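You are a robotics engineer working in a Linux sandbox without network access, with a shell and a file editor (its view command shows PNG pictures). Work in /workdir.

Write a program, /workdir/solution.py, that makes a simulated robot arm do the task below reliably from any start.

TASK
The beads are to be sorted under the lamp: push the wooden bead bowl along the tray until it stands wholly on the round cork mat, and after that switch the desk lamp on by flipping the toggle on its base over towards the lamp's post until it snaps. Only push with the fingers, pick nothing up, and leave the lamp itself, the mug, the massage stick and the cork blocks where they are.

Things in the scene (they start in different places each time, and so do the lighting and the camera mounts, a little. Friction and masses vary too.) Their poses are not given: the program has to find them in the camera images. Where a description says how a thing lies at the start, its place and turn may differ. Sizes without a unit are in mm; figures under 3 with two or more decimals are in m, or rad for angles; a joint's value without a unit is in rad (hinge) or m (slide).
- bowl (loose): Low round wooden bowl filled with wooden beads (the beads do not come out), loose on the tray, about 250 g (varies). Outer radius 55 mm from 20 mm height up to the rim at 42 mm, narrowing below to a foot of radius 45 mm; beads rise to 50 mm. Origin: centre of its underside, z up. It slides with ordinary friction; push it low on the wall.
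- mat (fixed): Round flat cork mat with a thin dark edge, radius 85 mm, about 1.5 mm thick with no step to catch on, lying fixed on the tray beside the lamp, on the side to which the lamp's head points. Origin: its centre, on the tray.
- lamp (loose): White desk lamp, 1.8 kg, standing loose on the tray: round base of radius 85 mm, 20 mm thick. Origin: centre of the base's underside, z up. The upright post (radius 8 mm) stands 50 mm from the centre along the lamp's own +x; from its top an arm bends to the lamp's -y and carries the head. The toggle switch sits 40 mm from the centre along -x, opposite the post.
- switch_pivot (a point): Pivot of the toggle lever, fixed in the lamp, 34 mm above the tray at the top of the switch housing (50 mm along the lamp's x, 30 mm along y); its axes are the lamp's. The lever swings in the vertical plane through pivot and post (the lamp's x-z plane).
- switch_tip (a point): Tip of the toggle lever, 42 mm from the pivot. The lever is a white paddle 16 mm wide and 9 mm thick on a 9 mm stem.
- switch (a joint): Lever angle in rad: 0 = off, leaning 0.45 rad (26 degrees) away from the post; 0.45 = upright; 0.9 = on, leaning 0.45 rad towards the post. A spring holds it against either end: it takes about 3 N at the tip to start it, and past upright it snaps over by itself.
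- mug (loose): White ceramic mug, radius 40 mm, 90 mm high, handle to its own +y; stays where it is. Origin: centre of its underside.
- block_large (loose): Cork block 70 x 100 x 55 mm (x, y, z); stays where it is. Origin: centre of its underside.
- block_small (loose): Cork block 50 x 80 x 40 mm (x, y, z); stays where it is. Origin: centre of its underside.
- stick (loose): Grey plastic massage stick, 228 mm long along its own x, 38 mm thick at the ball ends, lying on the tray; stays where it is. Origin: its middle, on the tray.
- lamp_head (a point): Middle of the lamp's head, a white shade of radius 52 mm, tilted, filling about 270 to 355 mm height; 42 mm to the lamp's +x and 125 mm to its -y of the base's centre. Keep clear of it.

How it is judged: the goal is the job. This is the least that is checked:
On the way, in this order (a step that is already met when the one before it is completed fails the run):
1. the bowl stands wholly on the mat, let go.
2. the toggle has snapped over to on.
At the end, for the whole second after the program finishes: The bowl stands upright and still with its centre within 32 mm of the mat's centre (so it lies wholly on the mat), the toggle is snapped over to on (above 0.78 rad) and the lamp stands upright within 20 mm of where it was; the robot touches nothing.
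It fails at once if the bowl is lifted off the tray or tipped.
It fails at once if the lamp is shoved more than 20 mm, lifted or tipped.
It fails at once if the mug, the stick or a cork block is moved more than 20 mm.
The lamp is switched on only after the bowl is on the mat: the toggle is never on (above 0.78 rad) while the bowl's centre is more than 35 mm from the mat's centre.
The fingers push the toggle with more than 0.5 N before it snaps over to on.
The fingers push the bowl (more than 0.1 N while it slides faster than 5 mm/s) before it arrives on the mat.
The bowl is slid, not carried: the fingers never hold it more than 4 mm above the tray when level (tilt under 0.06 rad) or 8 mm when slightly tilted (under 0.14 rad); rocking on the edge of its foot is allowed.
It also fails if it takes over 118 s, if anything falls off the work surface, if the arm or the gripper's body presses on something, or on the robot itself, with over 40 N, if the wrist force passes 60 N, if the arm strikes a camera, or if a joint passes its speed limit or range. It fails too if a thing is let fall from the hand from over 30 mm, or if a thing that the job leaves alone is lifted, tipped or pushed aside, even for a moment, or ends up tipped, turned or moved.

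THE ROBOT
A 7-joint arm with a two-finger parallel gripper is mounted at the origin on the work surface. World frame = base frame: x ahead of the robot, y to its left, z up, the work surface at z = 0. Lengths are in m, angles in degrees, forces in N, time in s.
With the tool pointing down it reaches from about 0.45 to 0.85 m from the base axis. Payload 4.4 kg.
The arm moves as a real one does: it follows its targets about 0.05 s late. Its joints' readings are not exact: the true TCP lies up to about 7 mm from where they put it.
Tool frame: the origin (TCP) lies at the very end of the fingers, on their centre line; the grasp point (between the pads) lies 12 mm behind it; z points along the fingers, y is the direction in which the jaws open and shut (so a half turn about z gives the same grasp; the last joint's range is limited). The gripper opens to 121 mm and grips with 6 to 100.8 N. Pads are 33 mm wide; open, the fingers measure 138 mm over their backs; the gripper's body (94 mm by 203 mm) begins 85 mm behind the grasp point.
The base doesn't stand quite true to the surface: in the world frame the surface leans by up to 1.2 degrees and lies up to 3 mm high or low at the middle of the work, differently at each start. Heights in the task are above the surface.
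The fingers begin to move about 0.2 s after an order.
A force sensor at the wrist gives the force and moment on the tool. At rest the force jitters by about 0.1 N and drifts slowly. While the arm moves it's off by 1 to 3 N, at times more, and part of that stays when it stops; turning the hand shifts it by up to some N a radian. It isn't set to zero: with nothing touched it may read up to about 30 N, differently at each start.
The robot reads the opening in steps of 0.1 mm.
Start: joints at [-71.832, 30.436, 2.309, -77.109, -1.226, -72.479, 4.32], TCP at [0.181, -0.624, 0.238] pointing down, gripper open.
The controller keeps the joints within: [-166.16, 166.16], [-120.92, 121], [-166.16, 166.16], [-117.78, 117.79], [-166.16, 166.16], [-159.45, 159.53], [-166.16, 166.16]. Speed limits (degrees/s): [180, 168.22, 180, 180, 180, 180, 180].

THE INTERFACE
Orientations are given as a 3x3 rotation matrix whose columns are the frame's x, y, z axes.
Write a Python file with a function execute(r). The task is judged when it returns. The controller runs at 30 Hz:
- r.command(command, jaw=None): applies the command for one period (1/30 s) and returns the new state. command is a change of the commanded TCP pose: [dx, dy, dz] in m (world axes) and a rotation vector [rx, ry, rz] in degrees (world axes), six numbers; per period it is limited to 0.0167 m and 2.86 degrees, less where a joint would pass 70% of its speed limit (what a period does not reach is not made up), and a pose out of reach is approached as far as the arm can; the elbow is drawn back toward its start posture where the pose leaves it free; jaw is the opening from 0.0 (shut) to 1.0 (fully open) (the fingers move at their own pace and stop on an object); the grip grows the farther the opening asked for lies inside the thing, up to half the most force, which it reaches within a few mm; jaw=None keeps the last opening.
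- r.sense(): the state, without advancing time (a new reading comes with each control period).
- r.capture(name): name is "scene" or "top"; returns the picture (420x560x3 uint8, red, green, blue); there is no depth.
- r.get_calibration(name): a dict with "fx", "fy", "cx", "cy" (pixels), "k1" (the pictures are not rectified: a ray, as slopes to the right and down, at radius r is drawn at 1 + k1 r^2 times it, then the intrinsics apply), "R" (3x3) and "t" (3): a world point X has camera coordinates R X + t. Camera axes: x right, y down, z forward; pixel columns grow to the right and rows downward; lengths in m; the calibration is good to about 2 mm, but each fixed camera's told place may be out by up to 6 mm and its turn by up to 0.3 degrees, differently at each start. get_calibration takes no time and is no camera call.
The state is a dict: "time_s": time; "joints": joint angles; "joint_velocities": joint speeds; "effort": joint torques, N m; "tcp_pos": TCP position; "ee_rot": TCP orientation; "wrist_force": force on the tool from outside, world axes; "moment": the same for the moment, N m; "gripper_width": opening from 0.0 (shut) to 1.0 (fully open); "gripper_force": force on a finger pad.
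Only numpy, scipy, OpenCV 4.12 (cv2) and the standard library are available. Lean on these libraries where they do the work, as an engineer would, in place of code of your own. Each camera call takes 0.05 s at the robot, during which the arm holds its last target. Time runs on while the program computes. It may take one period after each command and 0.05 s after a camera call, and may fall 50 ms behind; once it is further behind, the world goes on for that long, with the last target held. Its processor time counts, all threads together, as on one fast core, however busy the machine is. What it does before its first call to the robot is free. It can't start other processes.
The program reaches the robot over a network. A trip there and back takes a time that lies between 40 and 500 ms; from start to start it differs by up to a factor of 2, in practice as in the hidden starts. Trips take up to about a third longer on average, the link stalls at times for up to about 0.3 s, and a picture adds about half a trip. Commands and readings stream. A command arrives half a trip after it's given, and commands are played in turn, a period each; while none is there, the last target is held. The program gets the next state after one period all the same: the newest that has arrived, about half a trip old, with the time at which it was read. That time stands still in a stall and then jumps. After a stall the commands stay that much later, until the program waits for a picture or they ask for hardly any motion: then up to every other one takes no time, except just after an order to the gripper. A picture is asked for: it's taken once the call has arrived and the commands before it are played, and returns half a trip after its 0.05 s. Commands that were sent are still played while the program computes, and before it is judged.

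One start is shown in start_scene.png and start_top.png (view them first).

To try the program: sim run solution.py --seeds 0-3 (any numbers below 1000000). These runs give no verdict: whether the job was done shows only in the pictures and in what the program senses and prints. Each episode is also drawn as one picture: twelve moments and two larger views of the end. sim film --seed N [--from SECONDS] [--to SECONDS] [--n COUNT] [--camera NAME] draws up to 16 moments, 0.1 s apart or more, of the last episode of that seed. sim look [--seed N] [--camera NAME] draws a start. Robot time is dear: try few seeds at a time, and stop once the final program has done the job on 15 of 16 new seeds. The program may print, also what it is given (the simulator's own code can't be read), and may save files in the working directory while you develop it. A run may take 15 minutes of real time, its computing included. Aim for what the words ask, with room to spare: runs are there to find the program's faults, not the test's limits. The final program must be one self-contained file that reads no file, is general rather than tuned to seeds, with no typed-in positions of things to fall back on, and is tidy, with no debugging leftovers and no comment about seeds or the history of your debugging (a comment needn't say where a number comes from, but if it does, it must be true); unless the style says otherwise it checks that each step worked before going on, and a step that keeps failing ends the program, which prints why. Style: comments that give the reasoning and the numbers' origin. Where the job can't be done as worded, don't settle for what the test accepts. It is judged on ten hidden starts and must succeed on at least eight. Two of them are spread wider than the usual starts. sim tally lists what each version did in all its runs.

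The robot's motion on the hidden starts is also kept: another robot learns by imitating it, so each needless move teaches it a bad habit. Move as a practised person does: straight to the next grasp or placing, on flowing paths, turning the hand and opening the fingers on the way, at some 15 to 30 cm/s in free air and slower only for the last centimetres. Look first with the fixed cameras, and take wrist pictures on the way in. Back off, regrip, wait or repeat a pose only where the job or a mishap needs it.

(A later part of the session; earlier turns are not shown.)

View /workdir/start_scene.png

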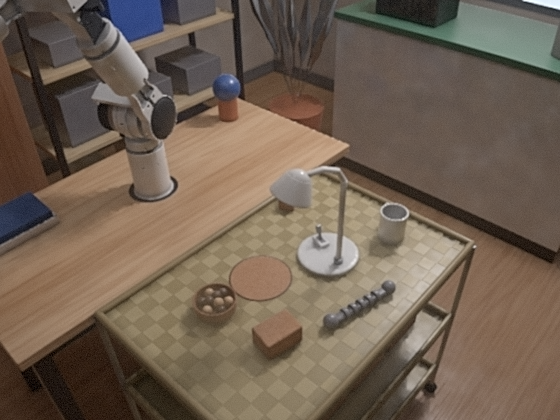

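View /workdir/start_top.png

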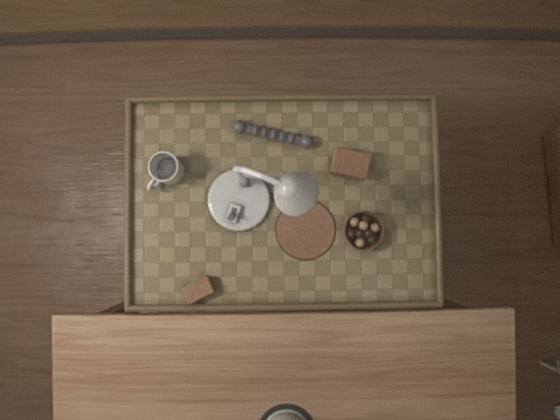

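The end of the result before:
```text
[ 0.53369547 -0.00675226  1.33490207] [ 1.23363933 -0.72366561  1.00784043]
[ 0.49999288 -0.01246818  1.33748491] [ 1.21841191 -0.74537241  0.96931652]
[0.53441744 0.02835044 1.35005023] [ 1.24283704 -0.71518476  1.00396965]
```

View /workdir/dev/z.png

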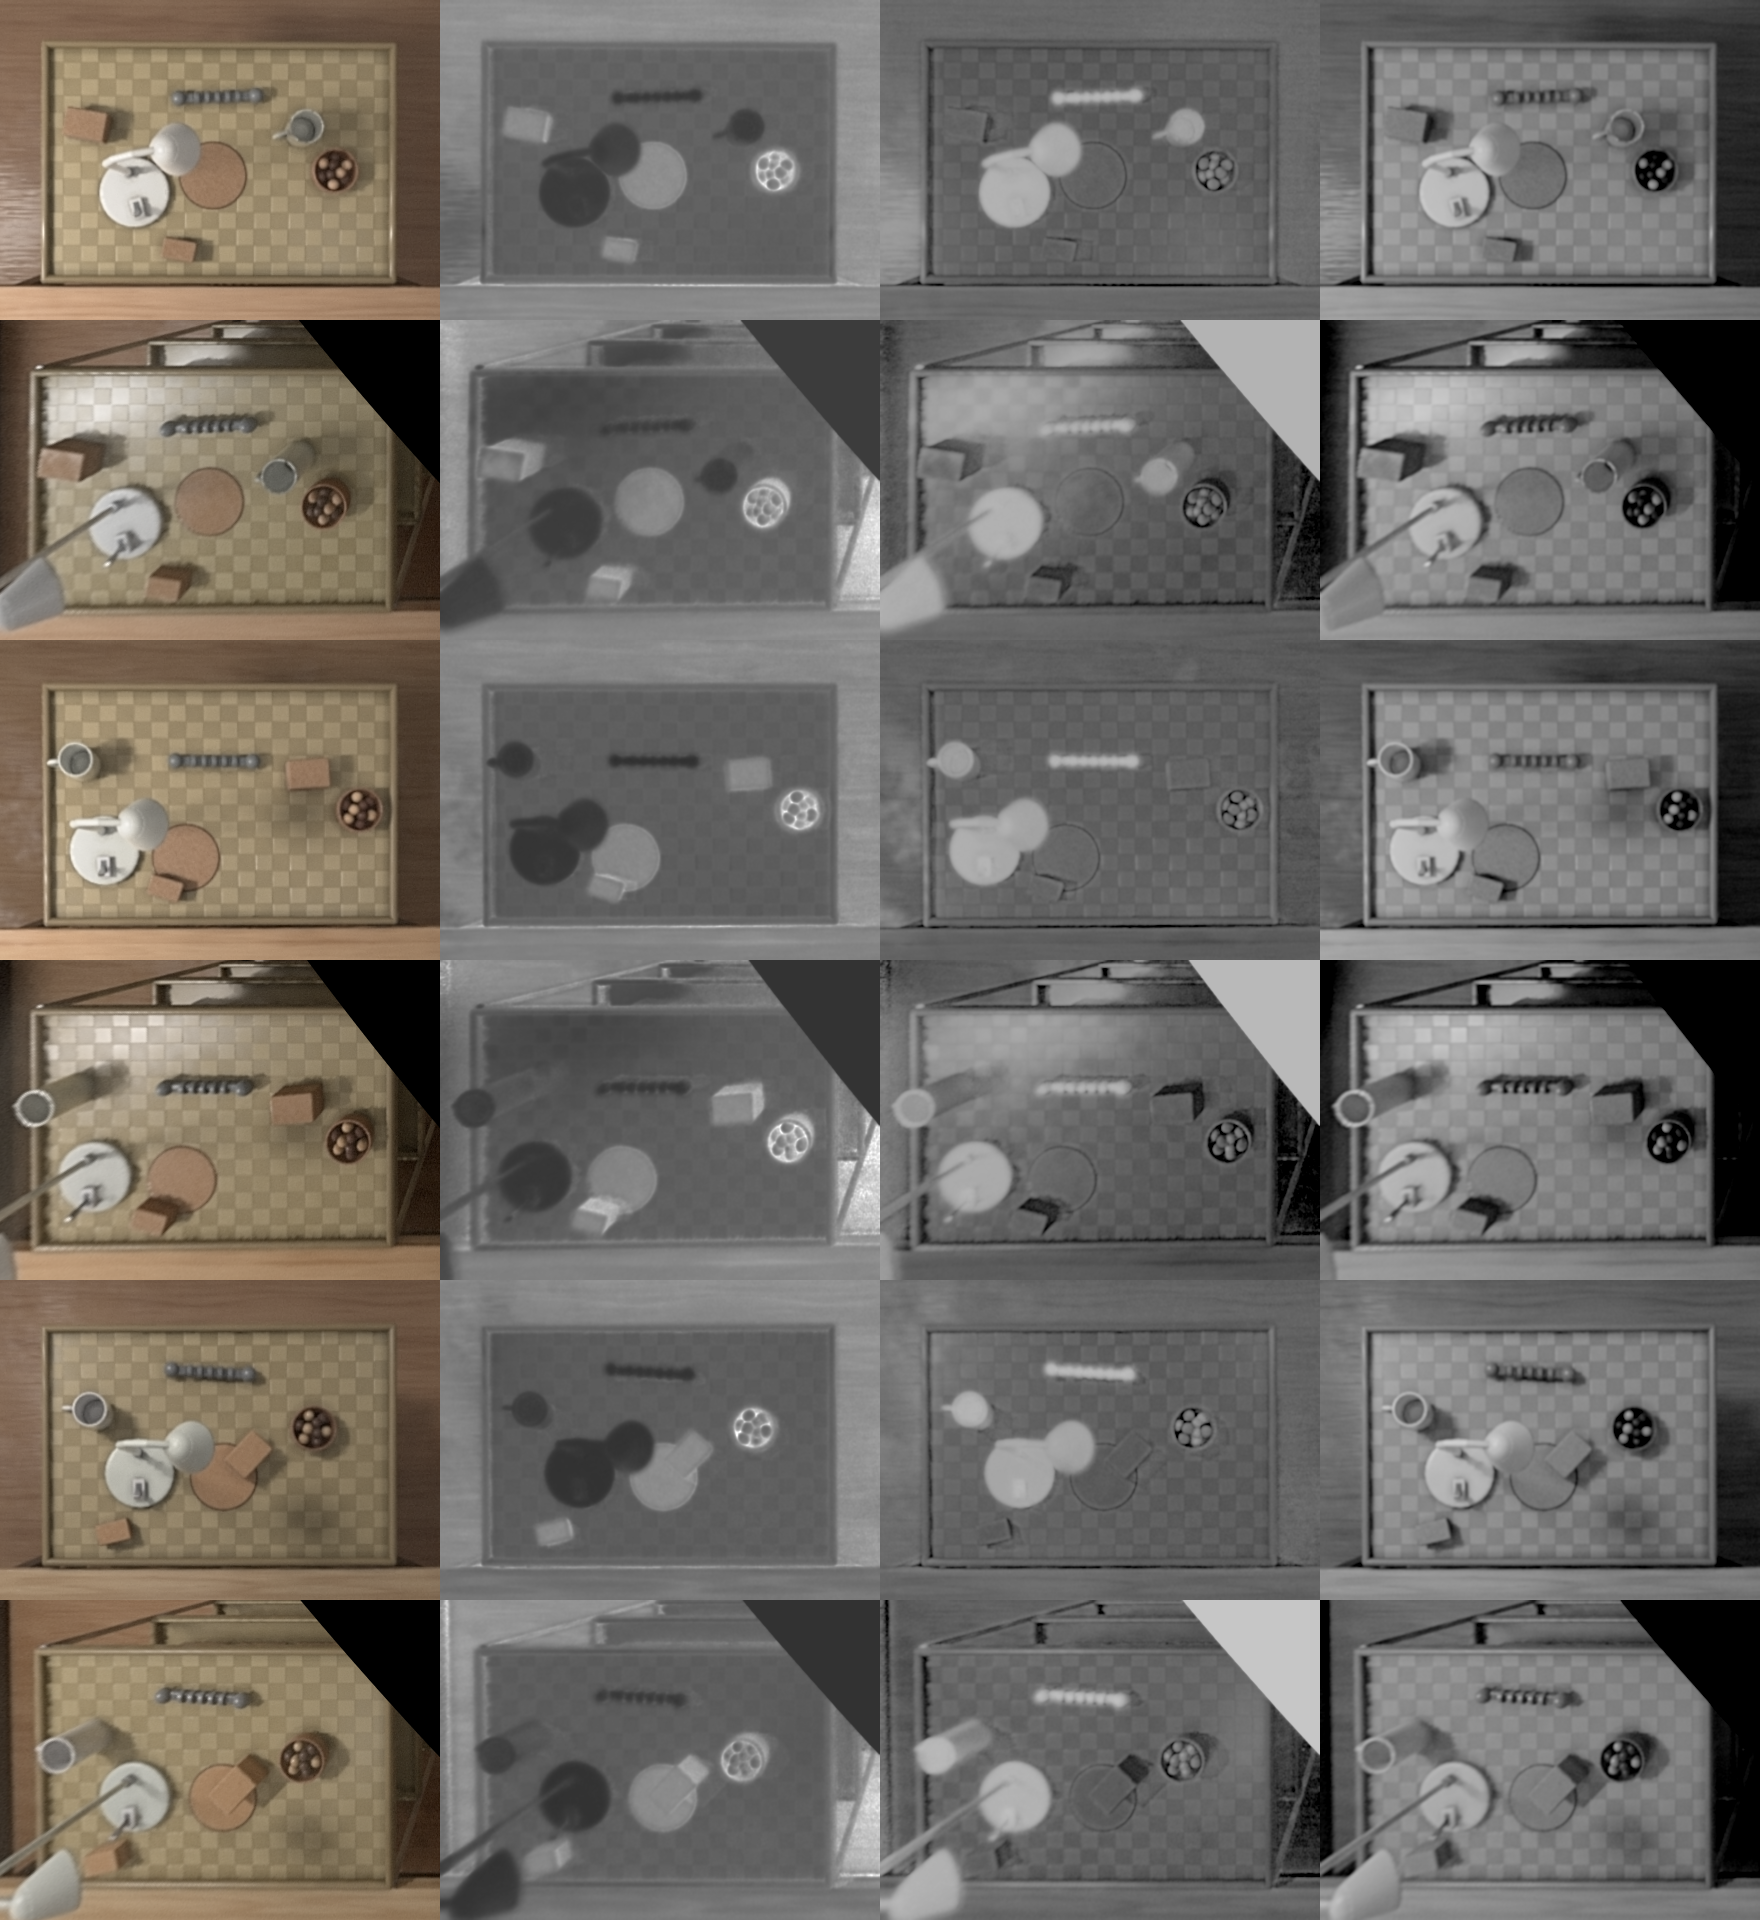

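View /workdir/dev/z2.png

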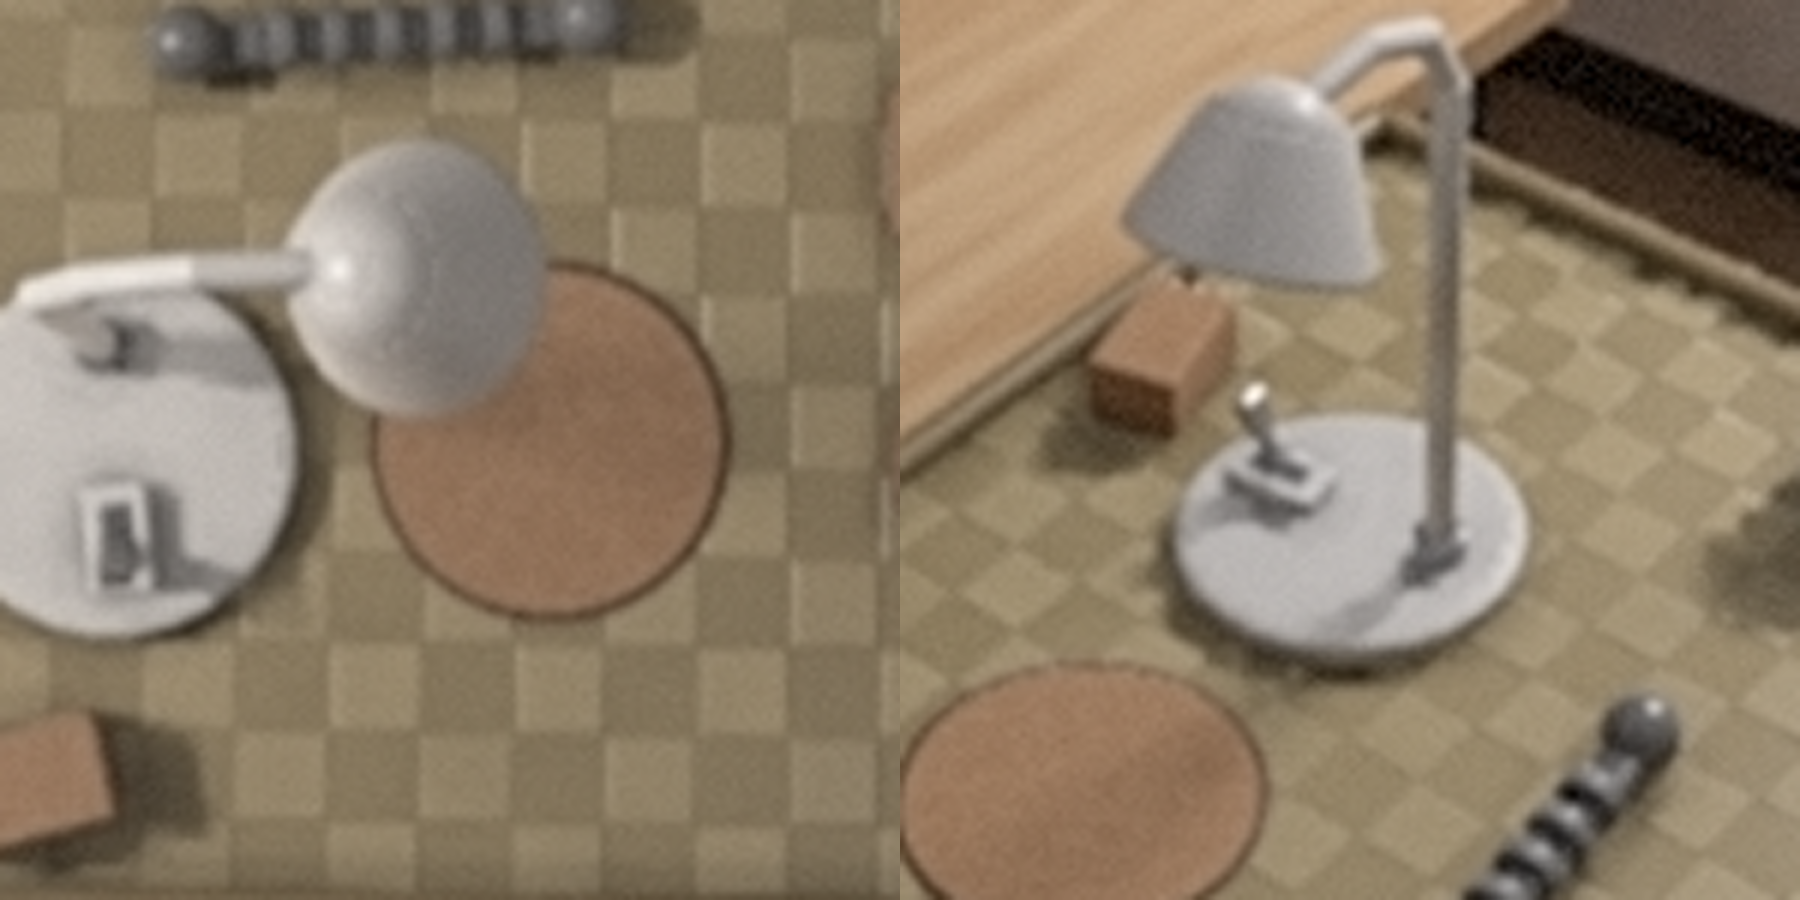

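```bash
cd /workdir; cat > dev/v2.py <<'E'
import numpy as np,pickle,cv2
from scipy.optimize import least_squares
np.set_printoptions(precision=4,suppress=True)
def proj(c,X):
    x=X@c['R'].T+c['t'];u=x[...,:2]/x[...,2:];u=u*(1+c['k1']*(u**2).sum(-1,keepdims=True));return u*c['fx']+[c['cx'],c['cy']]
d=pickle.load(open(f'dev/data/s2.pkl','rb'))
pts=dict(base=((110,458),(1352,532)),mat=((550,440),(1085,795)),foot=((103,345),(1440,535)),b1=((25,295),(1452,95)),b2=((75,278),(1425,32)),b3=((192,272),(1375,45)),he=((305,268),(1318,88)),hr=((425,280),(1250,240)),tip=((122,580),(1253,398)),hous=((115,535),(1280,465)))
o={}
for k,(a,b) in pts.items():
    a=(np.array(a)+.5)/6-.5+[210,160];b=(np.array(b)-[900,0]+.5)/6-.5+[230,135]
    s=least_squares(lambda X:np.r_[proj(d['top_cal'],X)-a,proj(d['scene_cal'],X)-b],[.6,0,0]);o[k]=s.x;print(k,s.x,s.x-o['base']+[0,0,.02],s.fun)
t=cv2.resize(d['top'][280:340,100:170,::-1],None,fx=12,fy=12,interpolation=cv2.INTER_CUBIC)
s=cv2.resize(d['scene'][280:340,70:140,::-1],None,fx=12,fy=12,interpolation=cv2.INTER_CUBIC)
t2=cv2.resize(d['top'][280:340,400:470,::-1],None,fx=12,fy=12,interpolation=cv2.INTER_CUBIC)
s2=cv2.resize(d['scene'][215:275,420:490,::-1],None,fx=12,fy=12,interpolation=cv2.INTER_CUBIC)
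cv2.imwrite('dev/z.png',np.vstack([np.hstack([t,t2]),np.hstack([s,s2])]))
E
python3 dev/v2.py
```

View /workdir/dev/z.png

```text
base [0.5646 0.1474 0.0185] [0.   0.   0.02] [ 0.1078  0.1209  0.1672 -0.0173]
mat [ 0.5769 -0.0565  0.0083] [ 0.0122 -0.2039  0.0098] [-0.0152 -0.0157 -0.0207  0.0011]
foot [0.6153 0.1494 0.0437] [0.0507 0.002  0.0452] [ 0.0836  0.0962  0.1298 -0.0155]
b1 [0.6143 0.1526 0.2866] [0.0497 0.0052 0.2881] [ 0.8648  1.0183  1.4866 -0.2038]
b2 [0.6169 0.1293 0.3297] [ 0.0522 -0.0181  0.3312] [ 0.9191  1.0766  1.5873 -0.2121]
b3 [0.6199 0.088  0.3444] [ 0.0553 -0.0594  0.3459] [ 0.2423  0.2786  0.4084 -0.0493]
he [0.6224 0.0486 0.345 ] [ 0.0577 -0.0988  0.3465] [ 0.0583  0.0657  0.0952 -0.0102]
hr [0.6235 0.0059 0.2973] [ 0.0588 -0.1415  0.2988] [ 0.001   0.0011  0.0015 -0.0001]
tip [0.5103 0.136  0.0801] [-0.0544 -0.0114  0.0816] [-0.3018 -0.3298 -0.4795  0.0413]
hous [0.5278 0.1405 0.0454] [-0.0368 -0.0068  0.0469] [ 0.5168  0.5696  0.811  -0.0744]
```

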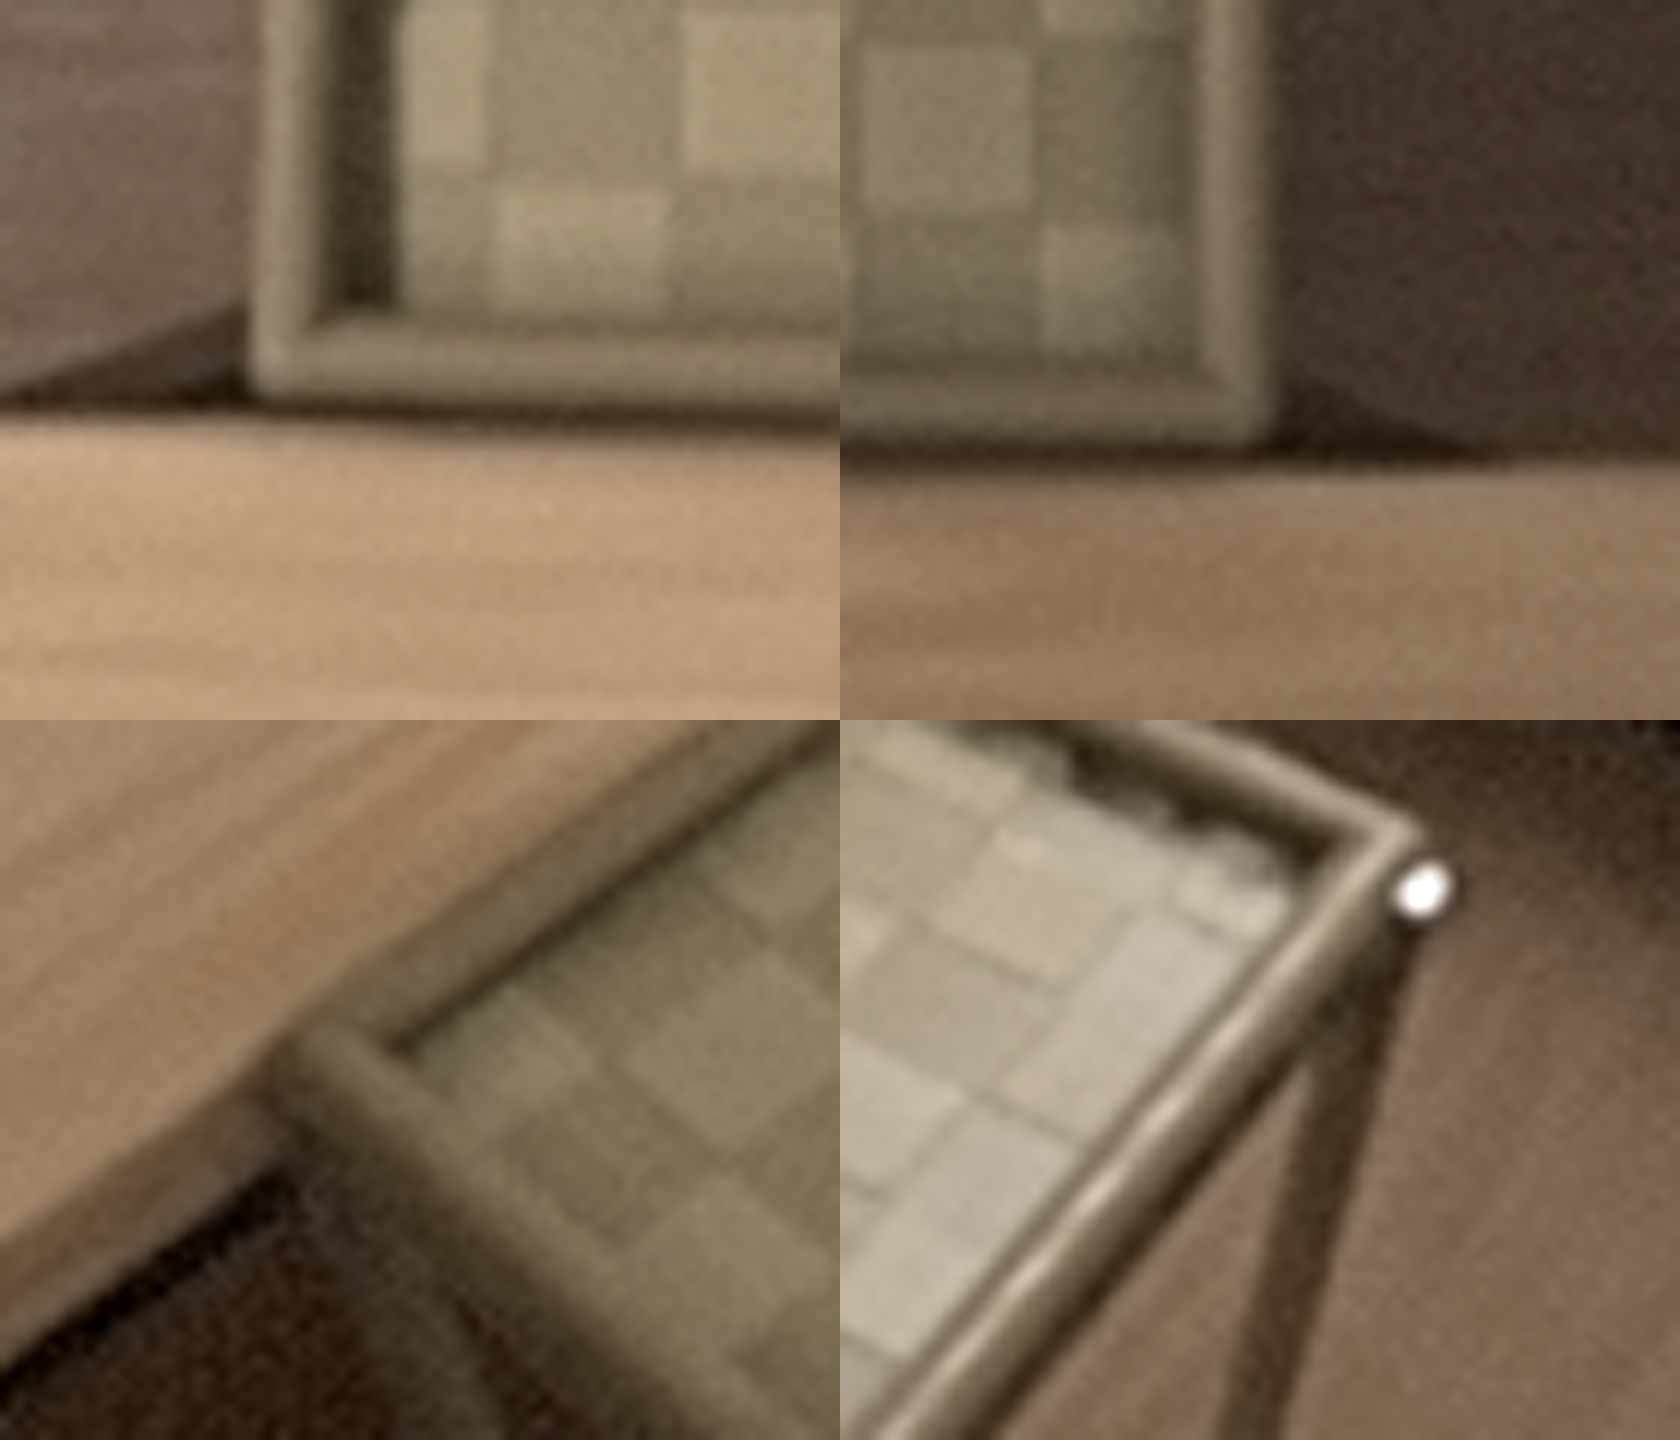

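```bash
cd /workdir; cat > dev/p1.py <<'E'
"""Push the bead bowl onto the cork mat, then flip the desk lamp's toggle on.

1. Both fixed cameras locate the tray and everything on it.
2. The whole motion is planned against a model of the hand, the wrist and the forearm.
3. The half-open fingers push the bowl: two contacts on its round wall keep it centred.
4. A picture checks the bowl. As the bowl then sits at a known place in front of the
   fingers, the picture also shows how far the cameras and the arm disagree.
5. The nearly shut fingers push the toggle over, with the stroke counted from the touch.

Lengths are in m and angles in rad. Except where commands and readings are converted,
all is in the tray's frame: the world frame, leaned and raised so that the tray is z = 0.
"""
import cv2
import numpy as np
from scipy.optimize import least_squares
from scipy.spatial.transform import Rotation

cv2.setNumThreads(1)    # all threads count against the robot's clock


class Stop(Exception):
    """The job cannot go on; the message says why."""


# ---------------------------------------------------------------- the things

BOWL_RADIUS, MAT_RADIUS = 0.055, 0.085
PIVOT_X = -0.040        # of the toggle, in the lamp's frame
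RIM_WIDTH, RIM_HEIGHT = 0.016, 0.024    # of the tray, measured in the pictures

# Each solid is an upright prism over a rounded rectangle, in its thing's frame:
# (x, y, half length x, half length y, rounding radius, bottom, top).
# Sizes are the task's; the lamp's arm, the shade's reach and the mug's handle
# were measured in the pictures.
SOLIDS = {
    "lamp": [(0, 0, 0, 0, 0.085, 0, 0.020),                 # base
             (PIVOT_X, 0, 0.025, 0.015, 0, 0, 0.034),       # switch housing
             (0.050, 0, 0, 0, 0.008, 0, 0.315),             # post
             (0.050, -0.055, 0, 0.045, 0.008, 0.300, 0.353),    # arm
             (0.047, -0.135, 0, 0.005, 0.054, 0.268, 0.355)],   # shade
    "bowl": [(0, 0, 0, 0, BOWL_RADIUS, 0, 0.045)],
    "mug": [(0, 0, 0, 0, 0.040, 0, 0.090), (0, 0.050, 0, 0.015, 0.007, 0.010, 0.082)],
    "block_large": [(0, 0, 0.035, 0.050, 0, 0, 0.055)],
    "block_small": [(0, 0, 0.025, 0.040, 0, 0, 0.040)],
    "stick": [(0, 0, 0.095, 0, 0.019, 0, 0.038)],
}
LEVER_OFF = (PIVOT_X - 0.009, 0, 0.014, 0.008, 0, 0.034, 0.077)
LAMP_TUBE = np.array([(0.05, 0, 0.05), (0.05, 0, 0.27),             # post
                      (0.05, -0.030, 0.333), (0.05, -0.085, 0.343)])  # arm


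def unit(v):
    return v / (np.linalg.norm(v, axis=-1, keepdims=True) + 1e-12)


def stack(*columns):
    return np.stack(np.broadcast_arrays(*columns), axis=-1)


def place(pose, points):
    """Points (..., 3) of a thing that stands at pose (x, y, yaw), in the tray's frame."""
    pose, p = np.asarray(pose, float), np.asarray(points, float)
    c, s = np.cos(pose[..., 2]), np.sin(pose[..., 2])
    return stack(pose[..., 0] + c * p[..., 0] - s * p[..., 1],
                 pose[..., 1] + s * p[..., 0] + c * p[..., 1], p[..., 2])


def prisms_at(pose, solids):
    """Rows (x, y, yaw, half x, half y, radius, bottom, top) of placed solids."""
    return np.array([[*place(pose, (s[0], s[1], 0))[:2], pose[2], *s[2:]] for s in solids])


def plan_distance(prism, x, y):
    """Signed distance from a prism's ground plan."""
    px, py, yaw, hx, hy, radius = map(float, prism[:6])
    c, s = float(np.cos(yaw)), float(np.sin(yaw))
    u = np.abs(c * (x - px) + s * (y - py)) - hx
    v = np.abs(c * (y - py) - s * (x - px)) - hy
    return corner_distance(u, v) - radius


def corner_distance(u, v):
    return (np.sqrt(np.maximum(u, 0) ** 2 + np.maximum(v, 0) ** 2)
            + np.minimum(np.maximum(u, v), 0))


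def solid_distance(prisms, points):
    """Signed distance of points (..., 3) from the nearest of the prisms."""
    x, y, z = (np.ascontiguousarray(points[..., i]) for i in range(3))
    return np.min([corner_distance(plan_distance(p, x, y), np.maximum(p[6] - z, z - p[7]))
                   for p in prisms], axis=0)


class Scene:
    """Where the things stand, and how the tray's frame lies in the world."""

    def __init__(self):
        self.poses = {}
        self.tray_half = None
        self.lean = np.eye(3)       # world = lean @ tray + shift
        self.shift = np.zeros(3)

    def prisms(self, without=()):
        """All solids found so far, the tray's rim included."""
        hx, hy = self.tray_half - RIM_WIDTH / 2
        rim = [(x, y, lx, ly, RIM_WIDTH / 2, 0, RIM_HEIGHT) for x, y, lx, ly in
               ((hx, 0, 0, hy), (-hx, 0, 0, hy), (0, hy, hx, 0), (0, -hy, hx, 0))]
        solids = dict(SOLIDS, tray=rim)
        return np.vstack([prisms_at(pose, solids[name]) for name, pose in self.poses.items()
                          if name in solids and name not in without])


# ---------------------------------------------------------------- perception

CELL = 0.004            # of the search grid: about 1.5 pixels
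GRID_X, GRID_Y = np.arange(0.20, 1.10, CELL), np.arange(-0.60, 0.60, CELL)  # ahead of the arm
RED, BLUE, LIGHT = np.eye(3)


def grid(height):
    return stack(GRID_X[:, None], GRID_Y[None, :], height)


def lookup(image, pixels):
    """Bilinear samples of an image; zero outside it."""
    flat = pixels.reshape(-1, pixels.shape[-2], 2).astype(np.float32)
    values = cv2.remap(image, flat, None, cv2.INTER_LINEAR)
    return values.reshape(pixels.shape[:-1] + image.shape[2:])


class View:
    """One fixed camera, its pose in the tray's frame and its latest picture."""

    def __init__(self, robot, name):
        self.robot, self.name = robot, name
        self.cal = robot.get_calibration(name)
        self.pose = np.array(self.cal["R"]), np.array(self.cal["t"])
        self.capture()

    def capture(self):
        """Colours are log ratios to the tray's own, so shadows and tint drop out."""
        picture = self.robot.capture(self.name).astype(np.float32)
        red, green, blue = cv2.split(np.log(cv2.GaussianBlur(picture, (0, 0), 0.6) + 4))
        colour = cv2.merge([red - green, blue - green, green])
        middle = lookup(colour, self.project(grid(0.0)[50:-50:4, 60:-60:4]))
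        self.colour = colour - np.median(middle, axis=(0, 1))
        # Against the tray, cork measures about +0.2 in red, white and grey +0.25 in blue.
        self.cork = np.clip((self.colour[..., 0] - 0.04) / 0.08, 0, 1)
        self.white = np.clip((self.colour[..., 1] - 0.08) / 0.10, 0, 1) * (1 - self.cork)
        self.dark = np.clip(-self.colour[..., 2] / 0.7, 0, 1)

    @property
    def eye(self):
        return -self.pose[0].T @ self.pose[1]

    def project(self, points, pose=None):
        rotation, translation = pose or self.pose
        p, cal = points @ rotation.T + translation, self.cal
        u, v = p[..., 0] / p[..., 2], p[..., 1] / p[..., 2]
        bend = 1 + cal["k1"] * (u * u + v * v)
        return stack(cal["fx"] * u * bend + cal["cx"], cal["fy"] * v * bend + cal["cy"])

    def sees(self, points, prisms, margin=0.004):
        """False where the line of sight to a point passes through one of the prisms."""
        x, y, z = (points[..., i].astype(np.float32) for i in range(3))
        ex, ey, ez = map(float, self.eye)
        clear = np.ones(z.shape, bool)
        for prism in prisms:
            for height in np.linspace(prism[6], prism[7], 2 + int((prism[7] - prism[6]) / 0.02)):
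                part = (float(height) - z) / (ez - z)
                if part.max() > 0:
                    gap = plan_distance(prism, x + part * (ex - x), y + part * (ey - y))
                    clear &= (gap > margin) | (part <= 0)
        return clear

    def evidence(self, channel, height, hidden_by=()):
        """Map of the plane at a height: +1 where the colour shows, -1 where not, 0 if hidden."""
        points = grid(height)
        return (2 * lookup(channel, self.project(points)) - 1) * self.sees(points, hidden_by)


def stencil(solid, yaw=0.0, grow=0.0):
    """A solid's ground plan on the search grid."""
    reach = int((np.hypot(solid[2], solid[3]) + solid[4] + 0.016) / CELL)
    steps = np.arange(-reach, reach + 1) * CELL
    gap = plan_distance((0, 0, yaw, *solid[2:5]), steps[:, None], steps[None, :])
    return np.clip(0.5 + (grow - gap) / CELL, 0, 1).astype(np.float32)


def match(evidence, solid, yaw=0.0, surround=0.5):
    """Mean evidence inside a ground plan, less a share of that in a band around it."""
    inside = stencil(solid, yaw)
    band = stencil(solid, yaw, 0.012) - inside
    kernel = inside / inside.sum() - surround * band / band.sum()
    return cv2.filter2D(evidence.astype(np.float32), -1, kernel, borderType=cv2.BORDER_CONSTANT)


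def best_match(name, evidence, on_tray, solid, yaws=(0.0,)):
    scores = np.array([match(evidence, solid, yaw) for yaw in yaws]) - 9 * ~on_tray
    k, i, j = np.unravel_index(scores.argmax(), scores.shape)
    if scores[k, i, j] < 0.25:      # a thing in full view scores up to 1.5
        raise Stop(f"the {name} is not to be seen on the tray")
    return np.array([GRID_X[i], GRID_Y[j], yaws[k]])


def best_yaw(pose, points, views, hidden_by=()):
    """The turn at which the given points of a white thing fall on white pixels."""
    yaws = np.radians(np.arange(-180, 180, 2.0))
    placed = place(stack(pose[0], pose[1], yaws)[:, None], points)
    score = sum((lookup(v.white, v.project(placed)) * v.sees(placed, hidden_by)).mean(axis=1)
                for v in views)
    smooth = sum(np.roll(score, k) for k in range(-2, 3))   # middle of a flat peak
    return yaws[smooth.argmax()]


def ring(radius, height, count):
    """(points, outward directions, tangents) of a level circle."""
    angle = np.arange(count) * 2 * np.pi / count
    outward = stack(np.cos(angle), np.sin(angle), 0.0)
    return radius * outward + (0, 0, height), outward, np.cross((0, 0, 1), outward)


def top_edges(solid, count):
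    """(points, outward directions, tangents) of a block's four upper edges."""
    outward = np.repeat(ring(1, 0, 4)[1], count, axis=0)
    along = np.cross((0, 0, 1), outward)
    spread = np.tile(np.linspace(-0.8, 0.8, count), 4)[:, None]
    return (outward + spread * along) * (solid[2], solid[3], 0) + (0, 0, solid[6]), outward, along


def outlines(name, eye):
    """A thing's edges for an eye in its own frame, each with the colour mix that falls
    from the inside to the outside (None: any change of colour will do)."""
    if name == "mat":
        return [(ring(MAT_RADIUS, 0.001, 60), 3 * RED)]
    if name == "bowl":      # the rim's outer edge, and its inner one against the dark beads
        return [(ring(BOWL_RADIUS, 0.042, 40), 2 * RED), (ring(0.049, 0.042, 40), -LIGHT)]
    if name == "mug":
        return [(ring(0.040, 0.090, 30), BLUE + LIGHT)]
    if name == "lamp":
        edges = [(ring(0.085, 0.020, 60), BLUE + LIGHT)]
        for (a, b), count in zip(LAMP_TUBE.reshape(2, 2, 3), (20, 8)):
            axis, along = np.linspace(a, b, count), np.tile(unit(b - a), (count, 1))
            side = unit(np.cross(along, eye - axis))
            edges += [((axis + 0.008 * s, s, along), 3 * BLUE) for s in (side, -side)]
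        return edges
    return [(top_edges(SOLIDS[name][0], 9), None)]


def find_edges(view, scene, name, reach, masked=None):
    """Searches `reach` pixels across each visible edge of a thing. Returns the edge points
    in the thing's frame, their normals and found places in the picture, and weights."""
    pose = scene.poses[name]
    eye = place((0, 0, -pose[2]), view.eye - (pose[0], pose[1], 0))
    others = scene.prisms(without=[name])
    if name == "lamp":      # its shade may hide its own base
        others = np.vstack([others, prisms_at(pose, SOLIDS["lamp"][-1:])])
    offsets = np.arange(-reach - 0.75, reach + 0.8, 0.25)
    found = []
    for (points, outward, along), mix in outlines(name, eye):
        placed = place(pose, points)
        pixel = view.project(placed)
        tangent = unit(view.project(place(pose, points + 0.001 * along)) - pixel)
        normal = stack(tangent[:, 1], -tangent[:, 0])
        out = view.project(place(pose, points + 0.001 * outward)) - pixel
        normal *= np.sign((normal * out).sum(axis=1))[:, None]
        profile = lookup(view.colour, pixel[:, None] + offsets[:, None] * normal[:, None])
        fall = profile[:, :-6] - profile[:, 6:]     # over 1.5 pixels
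        strength = np.linalg.norm(fall * (2, 2, 1), axis=2) if mix is None else fall @ mix
        at = offsets[3:-3]
        peak = (strength * np.exp(-0.5 * (at / reach) ** 2 * 0.5)).argmax(axis=1)
        weight = np.clip(strength[np.arange(len(peak)), peak] / 0.2, 0, 1)
        weight *= view.sees(placed, others) & (peak > 0) & (peak < len(at) - 1)
        if masked is not None:
            weight *= lookup(masked, pixel) == 0
        found.append((points, normal, pixel + at[peak, None] * normal, weight))
    return [np.concatenate(part) for part in zip(*found)]


def edge_errors(view, pose, edges, camera=None):
    """Pixel errors of the edges, tempered so that a false edge pulls little."""
    points, normal, target, weight = edges
    error = ((view.project(place(pose, points), camera) - target) * normal).sum(axis=1)
    return weight * error / (1 + (error / 0.7) ** 2) ** 0.25


def adjust(scene, views, names, reaches, errors):
    """Fits the things, the tray's lean and height and both cameras' pose errors to the
    edges in both pictures. `errors` holds the last three, and is returned updated."""
    # Standard deviations: about half of the limits that the task states.
    spread = np.r_[0.010, 0.010, 0.002, np.tile([0.002] * 3 + [0.003] * 3, 2)]
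    middle = np.r_[scene.poses["tray"][:2], 0]

    def frames(e):
        turn = Rotation.from_rotvec([(e[0], e[1], 0), e[3:6], e[9:12]]).as_matrix()
        shift = middle - turn[0] @ middle + (0, 0, e[2])
        cameras = [(d @ v.cal["R"] @ turn[0], d @ (v.cal["R"] @ shift + v.cal["t"]) + move)
                   for v, d, move in zip(views, turn[1:], (e[6:9], e[12:15]))]
        return turn[0], shift, cameras

    for reach in reaches:
        start = np.array([scene.poses[name] for name in names])
        edges = [[find_edges(view, scene, name, reach) for name in names] for view in views]
        owners = [np.concatenate([np.full(len(e[0]), i) for i, e in enumerate(per_view)])
                  for per_view in edges]
        edges = [[np.concatenate(part) for part in zip(*per_view)] for per_view in edges]

        def residuals(x):
            change = x[15:].reshape(-1, 3)
            parts = [edge_errors(view, (start + change)[owner], e, camera)
                     for view, owner, e, camera in zip(views, owners, edges, frames(x)[2])]
            # A round thing's yaw does not show; the last term holds it.
            return np.concatenate(parts + [x[:15] / spread, 3 * change[:, 2]])

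        x = least_squares(residuals, np.r_[errors, np.zeros(start.size)],
                          x_scale="jac", max_nfev=4).x
        errors = x[:15]
        scene.poses.update(zip(names, start + x[15:].reshape(-1, 3)))
        scene.lean, scene.shift, cameras = frames(errors)
        for view, camera in zip(views, cameras):
            view.pose = camera
    return errors


def find_tray(scene, top):
    """The tray is the largest patch that is neither red (floor, table) nor white."""
    height = RIM_HEIGHT - RIM_WIDTH / 2     # the rim is a tube, widest at its axis
    olive = lookup((1 - top.cork) * (1 - top.white), top.project(grid(height))) > 0.5
    olive = cv2.morphologyEx(olive.astype(np.uint8), cv2.MORPH_OPEN, np.ones((3, 3)))
    contours = cv2.findContours(olive, cv2.RETR_EXTERNAL, cv2.CHAIN_APPROX_NONE)[0]
    if not contours:
        raise Stop("the tray is not to be seen")
    cells = max(contours, key=cv2.contourArea)[:, 0]
    border = stack(GRID_X[cells[:, 1]], GRID_Y[cells[:, 0]], 0.0)
    yaw = np.radians((cv2.minAreaRect(border[:, :2].astype(np.float32))[2] + 45) % 90 - 45)
    # Each side makes up a fifth or more of the border, so the tenths at the ends lie on them.
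    low, high = np.percentile(place((0, 0, -yaw), border), (10, 90), axis=0)
    scene.poses["tray"] = place((0, 0, yaw), (low + high) / 2) + (0, 0, yaw)
    scene.tray_half = (high - low)[:2] / 2 + CELL / 2
    floor = (*scene.poses["tray"], *scene.tray_half, 0)
    return plan_distance(floor, GRID_X[:, None], GRID_Y[None, :]) < 0


def find_bowl(scene, views, on_tray):
    """Beads are dark and reddish, unlike shadows (not red) and cork (not dark)."""
    lamp = prisms_at(scene.poses["lamp"], SOLIDS["lamp"])
    beads = np.mean([v.evidence(v.cork * v.dark ** 0.5, 0.042, lamp) for v in views], axis=0)
    return best_match("bowl", beads, on_tray, SOLIDS["bowl"][0])


def find_block(name, scene, views, on_tray):
    """A block may stand on the mat, cork on cork. So colour only proposes places, and
    the edges of the top face in both pictures decide between them."""
    solid, known = SOLIDS[name][0], scene.prisms()
    cork = np.min([v.evidence(v.cork, solid[6], known) + 0.5 * ~v.sees(grid(solid[6]), known)
                   for v in views], axis=0) * on_tray - ~on_tray
    yaws = np.radians(np.arange(0, 180, 7.5))
    fill = np.array([match(cork, solid, yaw, surround=0) for yaw in yaws])
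    k, i, j = np.nonzero(fill > max(fill.max() - 0.55, 0.2))
    if len(k) == 0:
        raise Stop(f"the {name} is not to be seen on the tray")
    poses = stack(GRID_X[i], GRID_Y[j], yaws[k])
    points, outward, _ = top_edges(solid, 4)
    inner, outer = (place(poses[:, None], points + s * outward) for s in (-0.004, 0.004))
    score = 0.3 * fill[k, i, j]
    for view in views:
        step = lookup(view.colour, view.project(inner)) - lookup(view.colour, view.project(outer))
        edge = np.clip(np.linalg.norm(step * (2, 2, 1), axis=2) / 0.25, 0, 1)
        score += np.where(view.sees((inner + outer) / 2, known), edge, 0.4).mean(axis=1)
    return poses[score.argmax()]


def survey(views):
    """Finds every thing roughly by its colour and shape, then precisely by its edges."""
    scene, top = Scene(), views[0]
    poses = scene.poses
    on_tray = find_tray(scene, top)

    def both(channel, height):
        known = scene.prisms(without=["tray"]) if "lamp" in poses else ()
        return np.mean([v.evidence(getattr(v, channel), height, known) for v in views], axis=0)

    poses["lamp"] = best_match("lamp", both("white", 0.020), on_tray, SOLIDS["lamp"][0])
    overhang = np.vstack([np.linspace(*LAMP_TUBE[2:], 12),
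                          ring(0.035, 0.31, 12)[0] + (*SOLIDS["lamp"][-1][:2], 0)])
    poses["lamp"][2] = best_yaw(poses["lamp"], overhang, [top])
    poses["bowl"] = find_bowl(scene, views, on_tray)
    poses["mat"] = best_match("mat", both("cork", 0.0), on_tray, (0, 0, 0, 0, MAT_RADIUS))
    poses["mug"] = best_match("mug", both("white", 0.090), on_tray, SOLIDS["mug"][0])
    names = ["lamp", "bowl", "mat", "mug"]
    errors = adjust(scene, views, names, (4, 2), np.zeros(15))

    handle = stack(0.0, np.linspace(0.050, 0.068, 5), 0.072)
    poses["mug"][2] = best_yaw(poses["mug"], handle, [top], scene.prisms(without=["mug"]))
    grey = top.evidence(top.white, 0.019, scene.prisms())
    poses["stick"] = best_match("stick", grey, on_tray, SOLIDS["stick"][0],
                                np.radians(np.arange(0, 180, 5.0)))
    for name in ("block_large", "block_small"):
        poses[name] = find_block(name, scene, views, on_tray)
        names.append(name)
    adjust(scene, views, names, (2, 1.25), errors)
    find_tray(scene, top)       # again, with the corrected camera
    return scene
E
cat > dev/tp.py <<'E'
import sys,pickle,time,numpy as np,cv2,importlib
sys.path[:0]=['/workdir','/workdir/dev']
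np.set_printoptions(precision=4,suppress=True,linewidth=160)
class Fake:
    def __init__(s,d): s.d=d
    def capture(s,n): return s.d[n]
    def get_calibration(s,n): return s.d[n+'_cal']
def draw(S,sc,views,d,Z=2.5):
    out=[]
    for v,(y0,y1,x0,x1) in zip(views,((85,335,105,460),(135,385,120,475))):
        m=cv2.resize(d[v.name][y0:y1,x0:x1,::-1],None,fx=Z,fy=Z,interpolation=cv2.INTER_CUBIC)
        P=list(sc.prisms())+[(*sc.poses['mat'],0,0,.085,0,0.001)]
        for p in P:
            a=np.linspace(0,2*np.pi,41)+.01;pts=S.stack(np.sign(np.cos(a))*p[3]+p[5]*np.cos(a),np.sign(np.sin(a))*p[4]+p[5]*np.sin(a),p[7])
            u=(v.project(S.place(p[:3],pts))-[x0,y0]+.5)*Z-.5
            cv2.polylines(m,[(u*16).astype(np.int32)],True,(255,255,0),1,cv2.LINE_AA,4)
        out.append(m)
    return np.hstack(out)
if __name__=='__main__':
  S=importlib.import_module(sys.argv[1]);ims=[]
  for s in sys.argv[2:]:
    d=pickle.load(open(f'/workdir/dev/data/s{s}.pkl','rb'));t=time.process_time()
    views=[S.View(Fake(d),n) for n in('top','scene')]
    try: sc=S.survey(views)
    except S.Stop as e: print(s,e);continue
    t=time.process_time()-t;L=sc.poses['lamp']
    print(s,'%.2fs'%t,'lamp',L,'mat in lamp',S.place((0,0,-L[2]),sc.poses['mat']-L)[:2],'tray',sc.poses['tray'],sc.tray_half,'lean',np.degrees(sc.lean[2,:2]).round(2),'h',(sc.lean@[.64,0,0]+sc.shift)[2].round(4))
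    if len(sys.argv)<14:
      for v in views:
        o=[]
        for n in('lamp','mat','bowl','mug','block_large','block_small'):
            p,nr,tg,w=S.find_edges(v,sc,n,1.5);e=((tg-v.project(S.place(sc.poses[n],p)))*nr).sum(1)
            if n=='bowl': o.append('bo %.2f bi %.2f'%(np.average(e[:40],weights=w[:40]+1e-9),np.average(e[40:],weights=w[40:]+1e-9)))
            o.append('%s %.2f±%.2f(%.2f)'%(n,np.average(e,weights=w+1e-9),np.sqrt(np.average(e**2,weights=w+1e-9)),w.mean()))
        print('    ',*o)
    m=draw(S,sc,views,d);cv2.putText(m,s,(5,25),0,.8,(255,255,255));ims.append(m)
  for k in range(0,len(ims),3): cv2.imwrite(f'/workdir/dev/ov{k//3}.png',np.vstack(ims[k:k+3]))
E
OPENBLAS_NUM_THREADS=1 python3 dev/tp.py p1 6 7 14 0 1 2 3 10 17 19
```

View /workdir/dev/ov0.png

```text
6 the block_large is not to be seen on the tray
7 2.07s lamp [ 0.5266  0.2845 -0.0875] mat in lamp [-0.002  -0.1986] tray [0.642 0.04  0.   ] [0.3   0.478] lean [-0.03  0.4 ] h 0.0008
     lamp 0.09±0.44(0.46) mat 0.11±0.23(0.55) bo -1.15 bi -0.00 bowl -0.11±0.55(0.29) mug 0.23±0.38(0.09) block_large 0.13±0.71(0.70) block_small -0.18±0.50(0.63)
     lamp 0.14±0.48(0.56) mat -0.08±0.45(0.64) bo 0.35 bi -0.22 bowl -0.19±0.37(0.21) mug -0.19±0.63(0.55) block_large -0.00±0.73(0.73) block_small -0.06±0.54(0.71)
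14 2.00s lamp [ 0.5705  0.1969 -0.0813] mat in lamp [ 0.0052 -0.2063] tray [ 0.5701  0.0182 -0.0867] [0.3636 0.4615] lean [-0.01 -0.4 ] h 0.0015
     lamp 0.11±0.44(0.47) mat -0.02±0.17(0.53) bo -1.03 bi -0.06 bowl -0.14±0.52(0.52) mug 0.39±0.42(1.00) block_large -0.36±0.55(0.68) block_small -0.05±0.33(0.69)
     lamp 0.25±0.52(0.68) mat 0.16±0.29(0.60) bo -0.80 bi -0.01 bowl -0.06±0.34(0.53) mug 0.41±0.67(0.78) block_large -0.12±0.44(0.67) block_small 0.13±0.21(0.26)
Traceback (most recent call last):
  File "/workdir/dev/tp.py", line 24, in <module>
    try: sc=S.survey(views)
            ~~~~~~~~^^^^^^^
  File "/workdir/dev/p1.py", line 399, in survey
    poses[name] = find_block(name, scene, views, on_tray)
                  ~~~~~~~~~~^^^^^^^^^^^^^^^^^^^^^^^^^^^^^
  File "/workdir/dev/p1.py", line 367, in find_block
    step = lookup(view.colour, view.project(inner)) - lookup(view.colour, view.project(outer))
           ~~~~~~^^^^^^^^^^^^^^^^^^^^^^^^^^^^^^^^^^
  File "/workdir/dev/p1.py", line 127, in lookup
    values = cv2.remap(image, flat, None, cv2.INTER_LINEAR)
cv2.error: OpenCV(4.12.0) /io/opencv/modules/imgproc/src/imgwarp.cpp:1713: error: (-215:Assertion failed) dst.cols < SHRT_MAX && dst.rows < SHRT_MAX && src.cols < SHRT_MAX && src.rows < SHRT_MAX in function 'remap'
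```

```text
The path /workdir/dev/ov0.png does not exist. Please provide a valid path.
```

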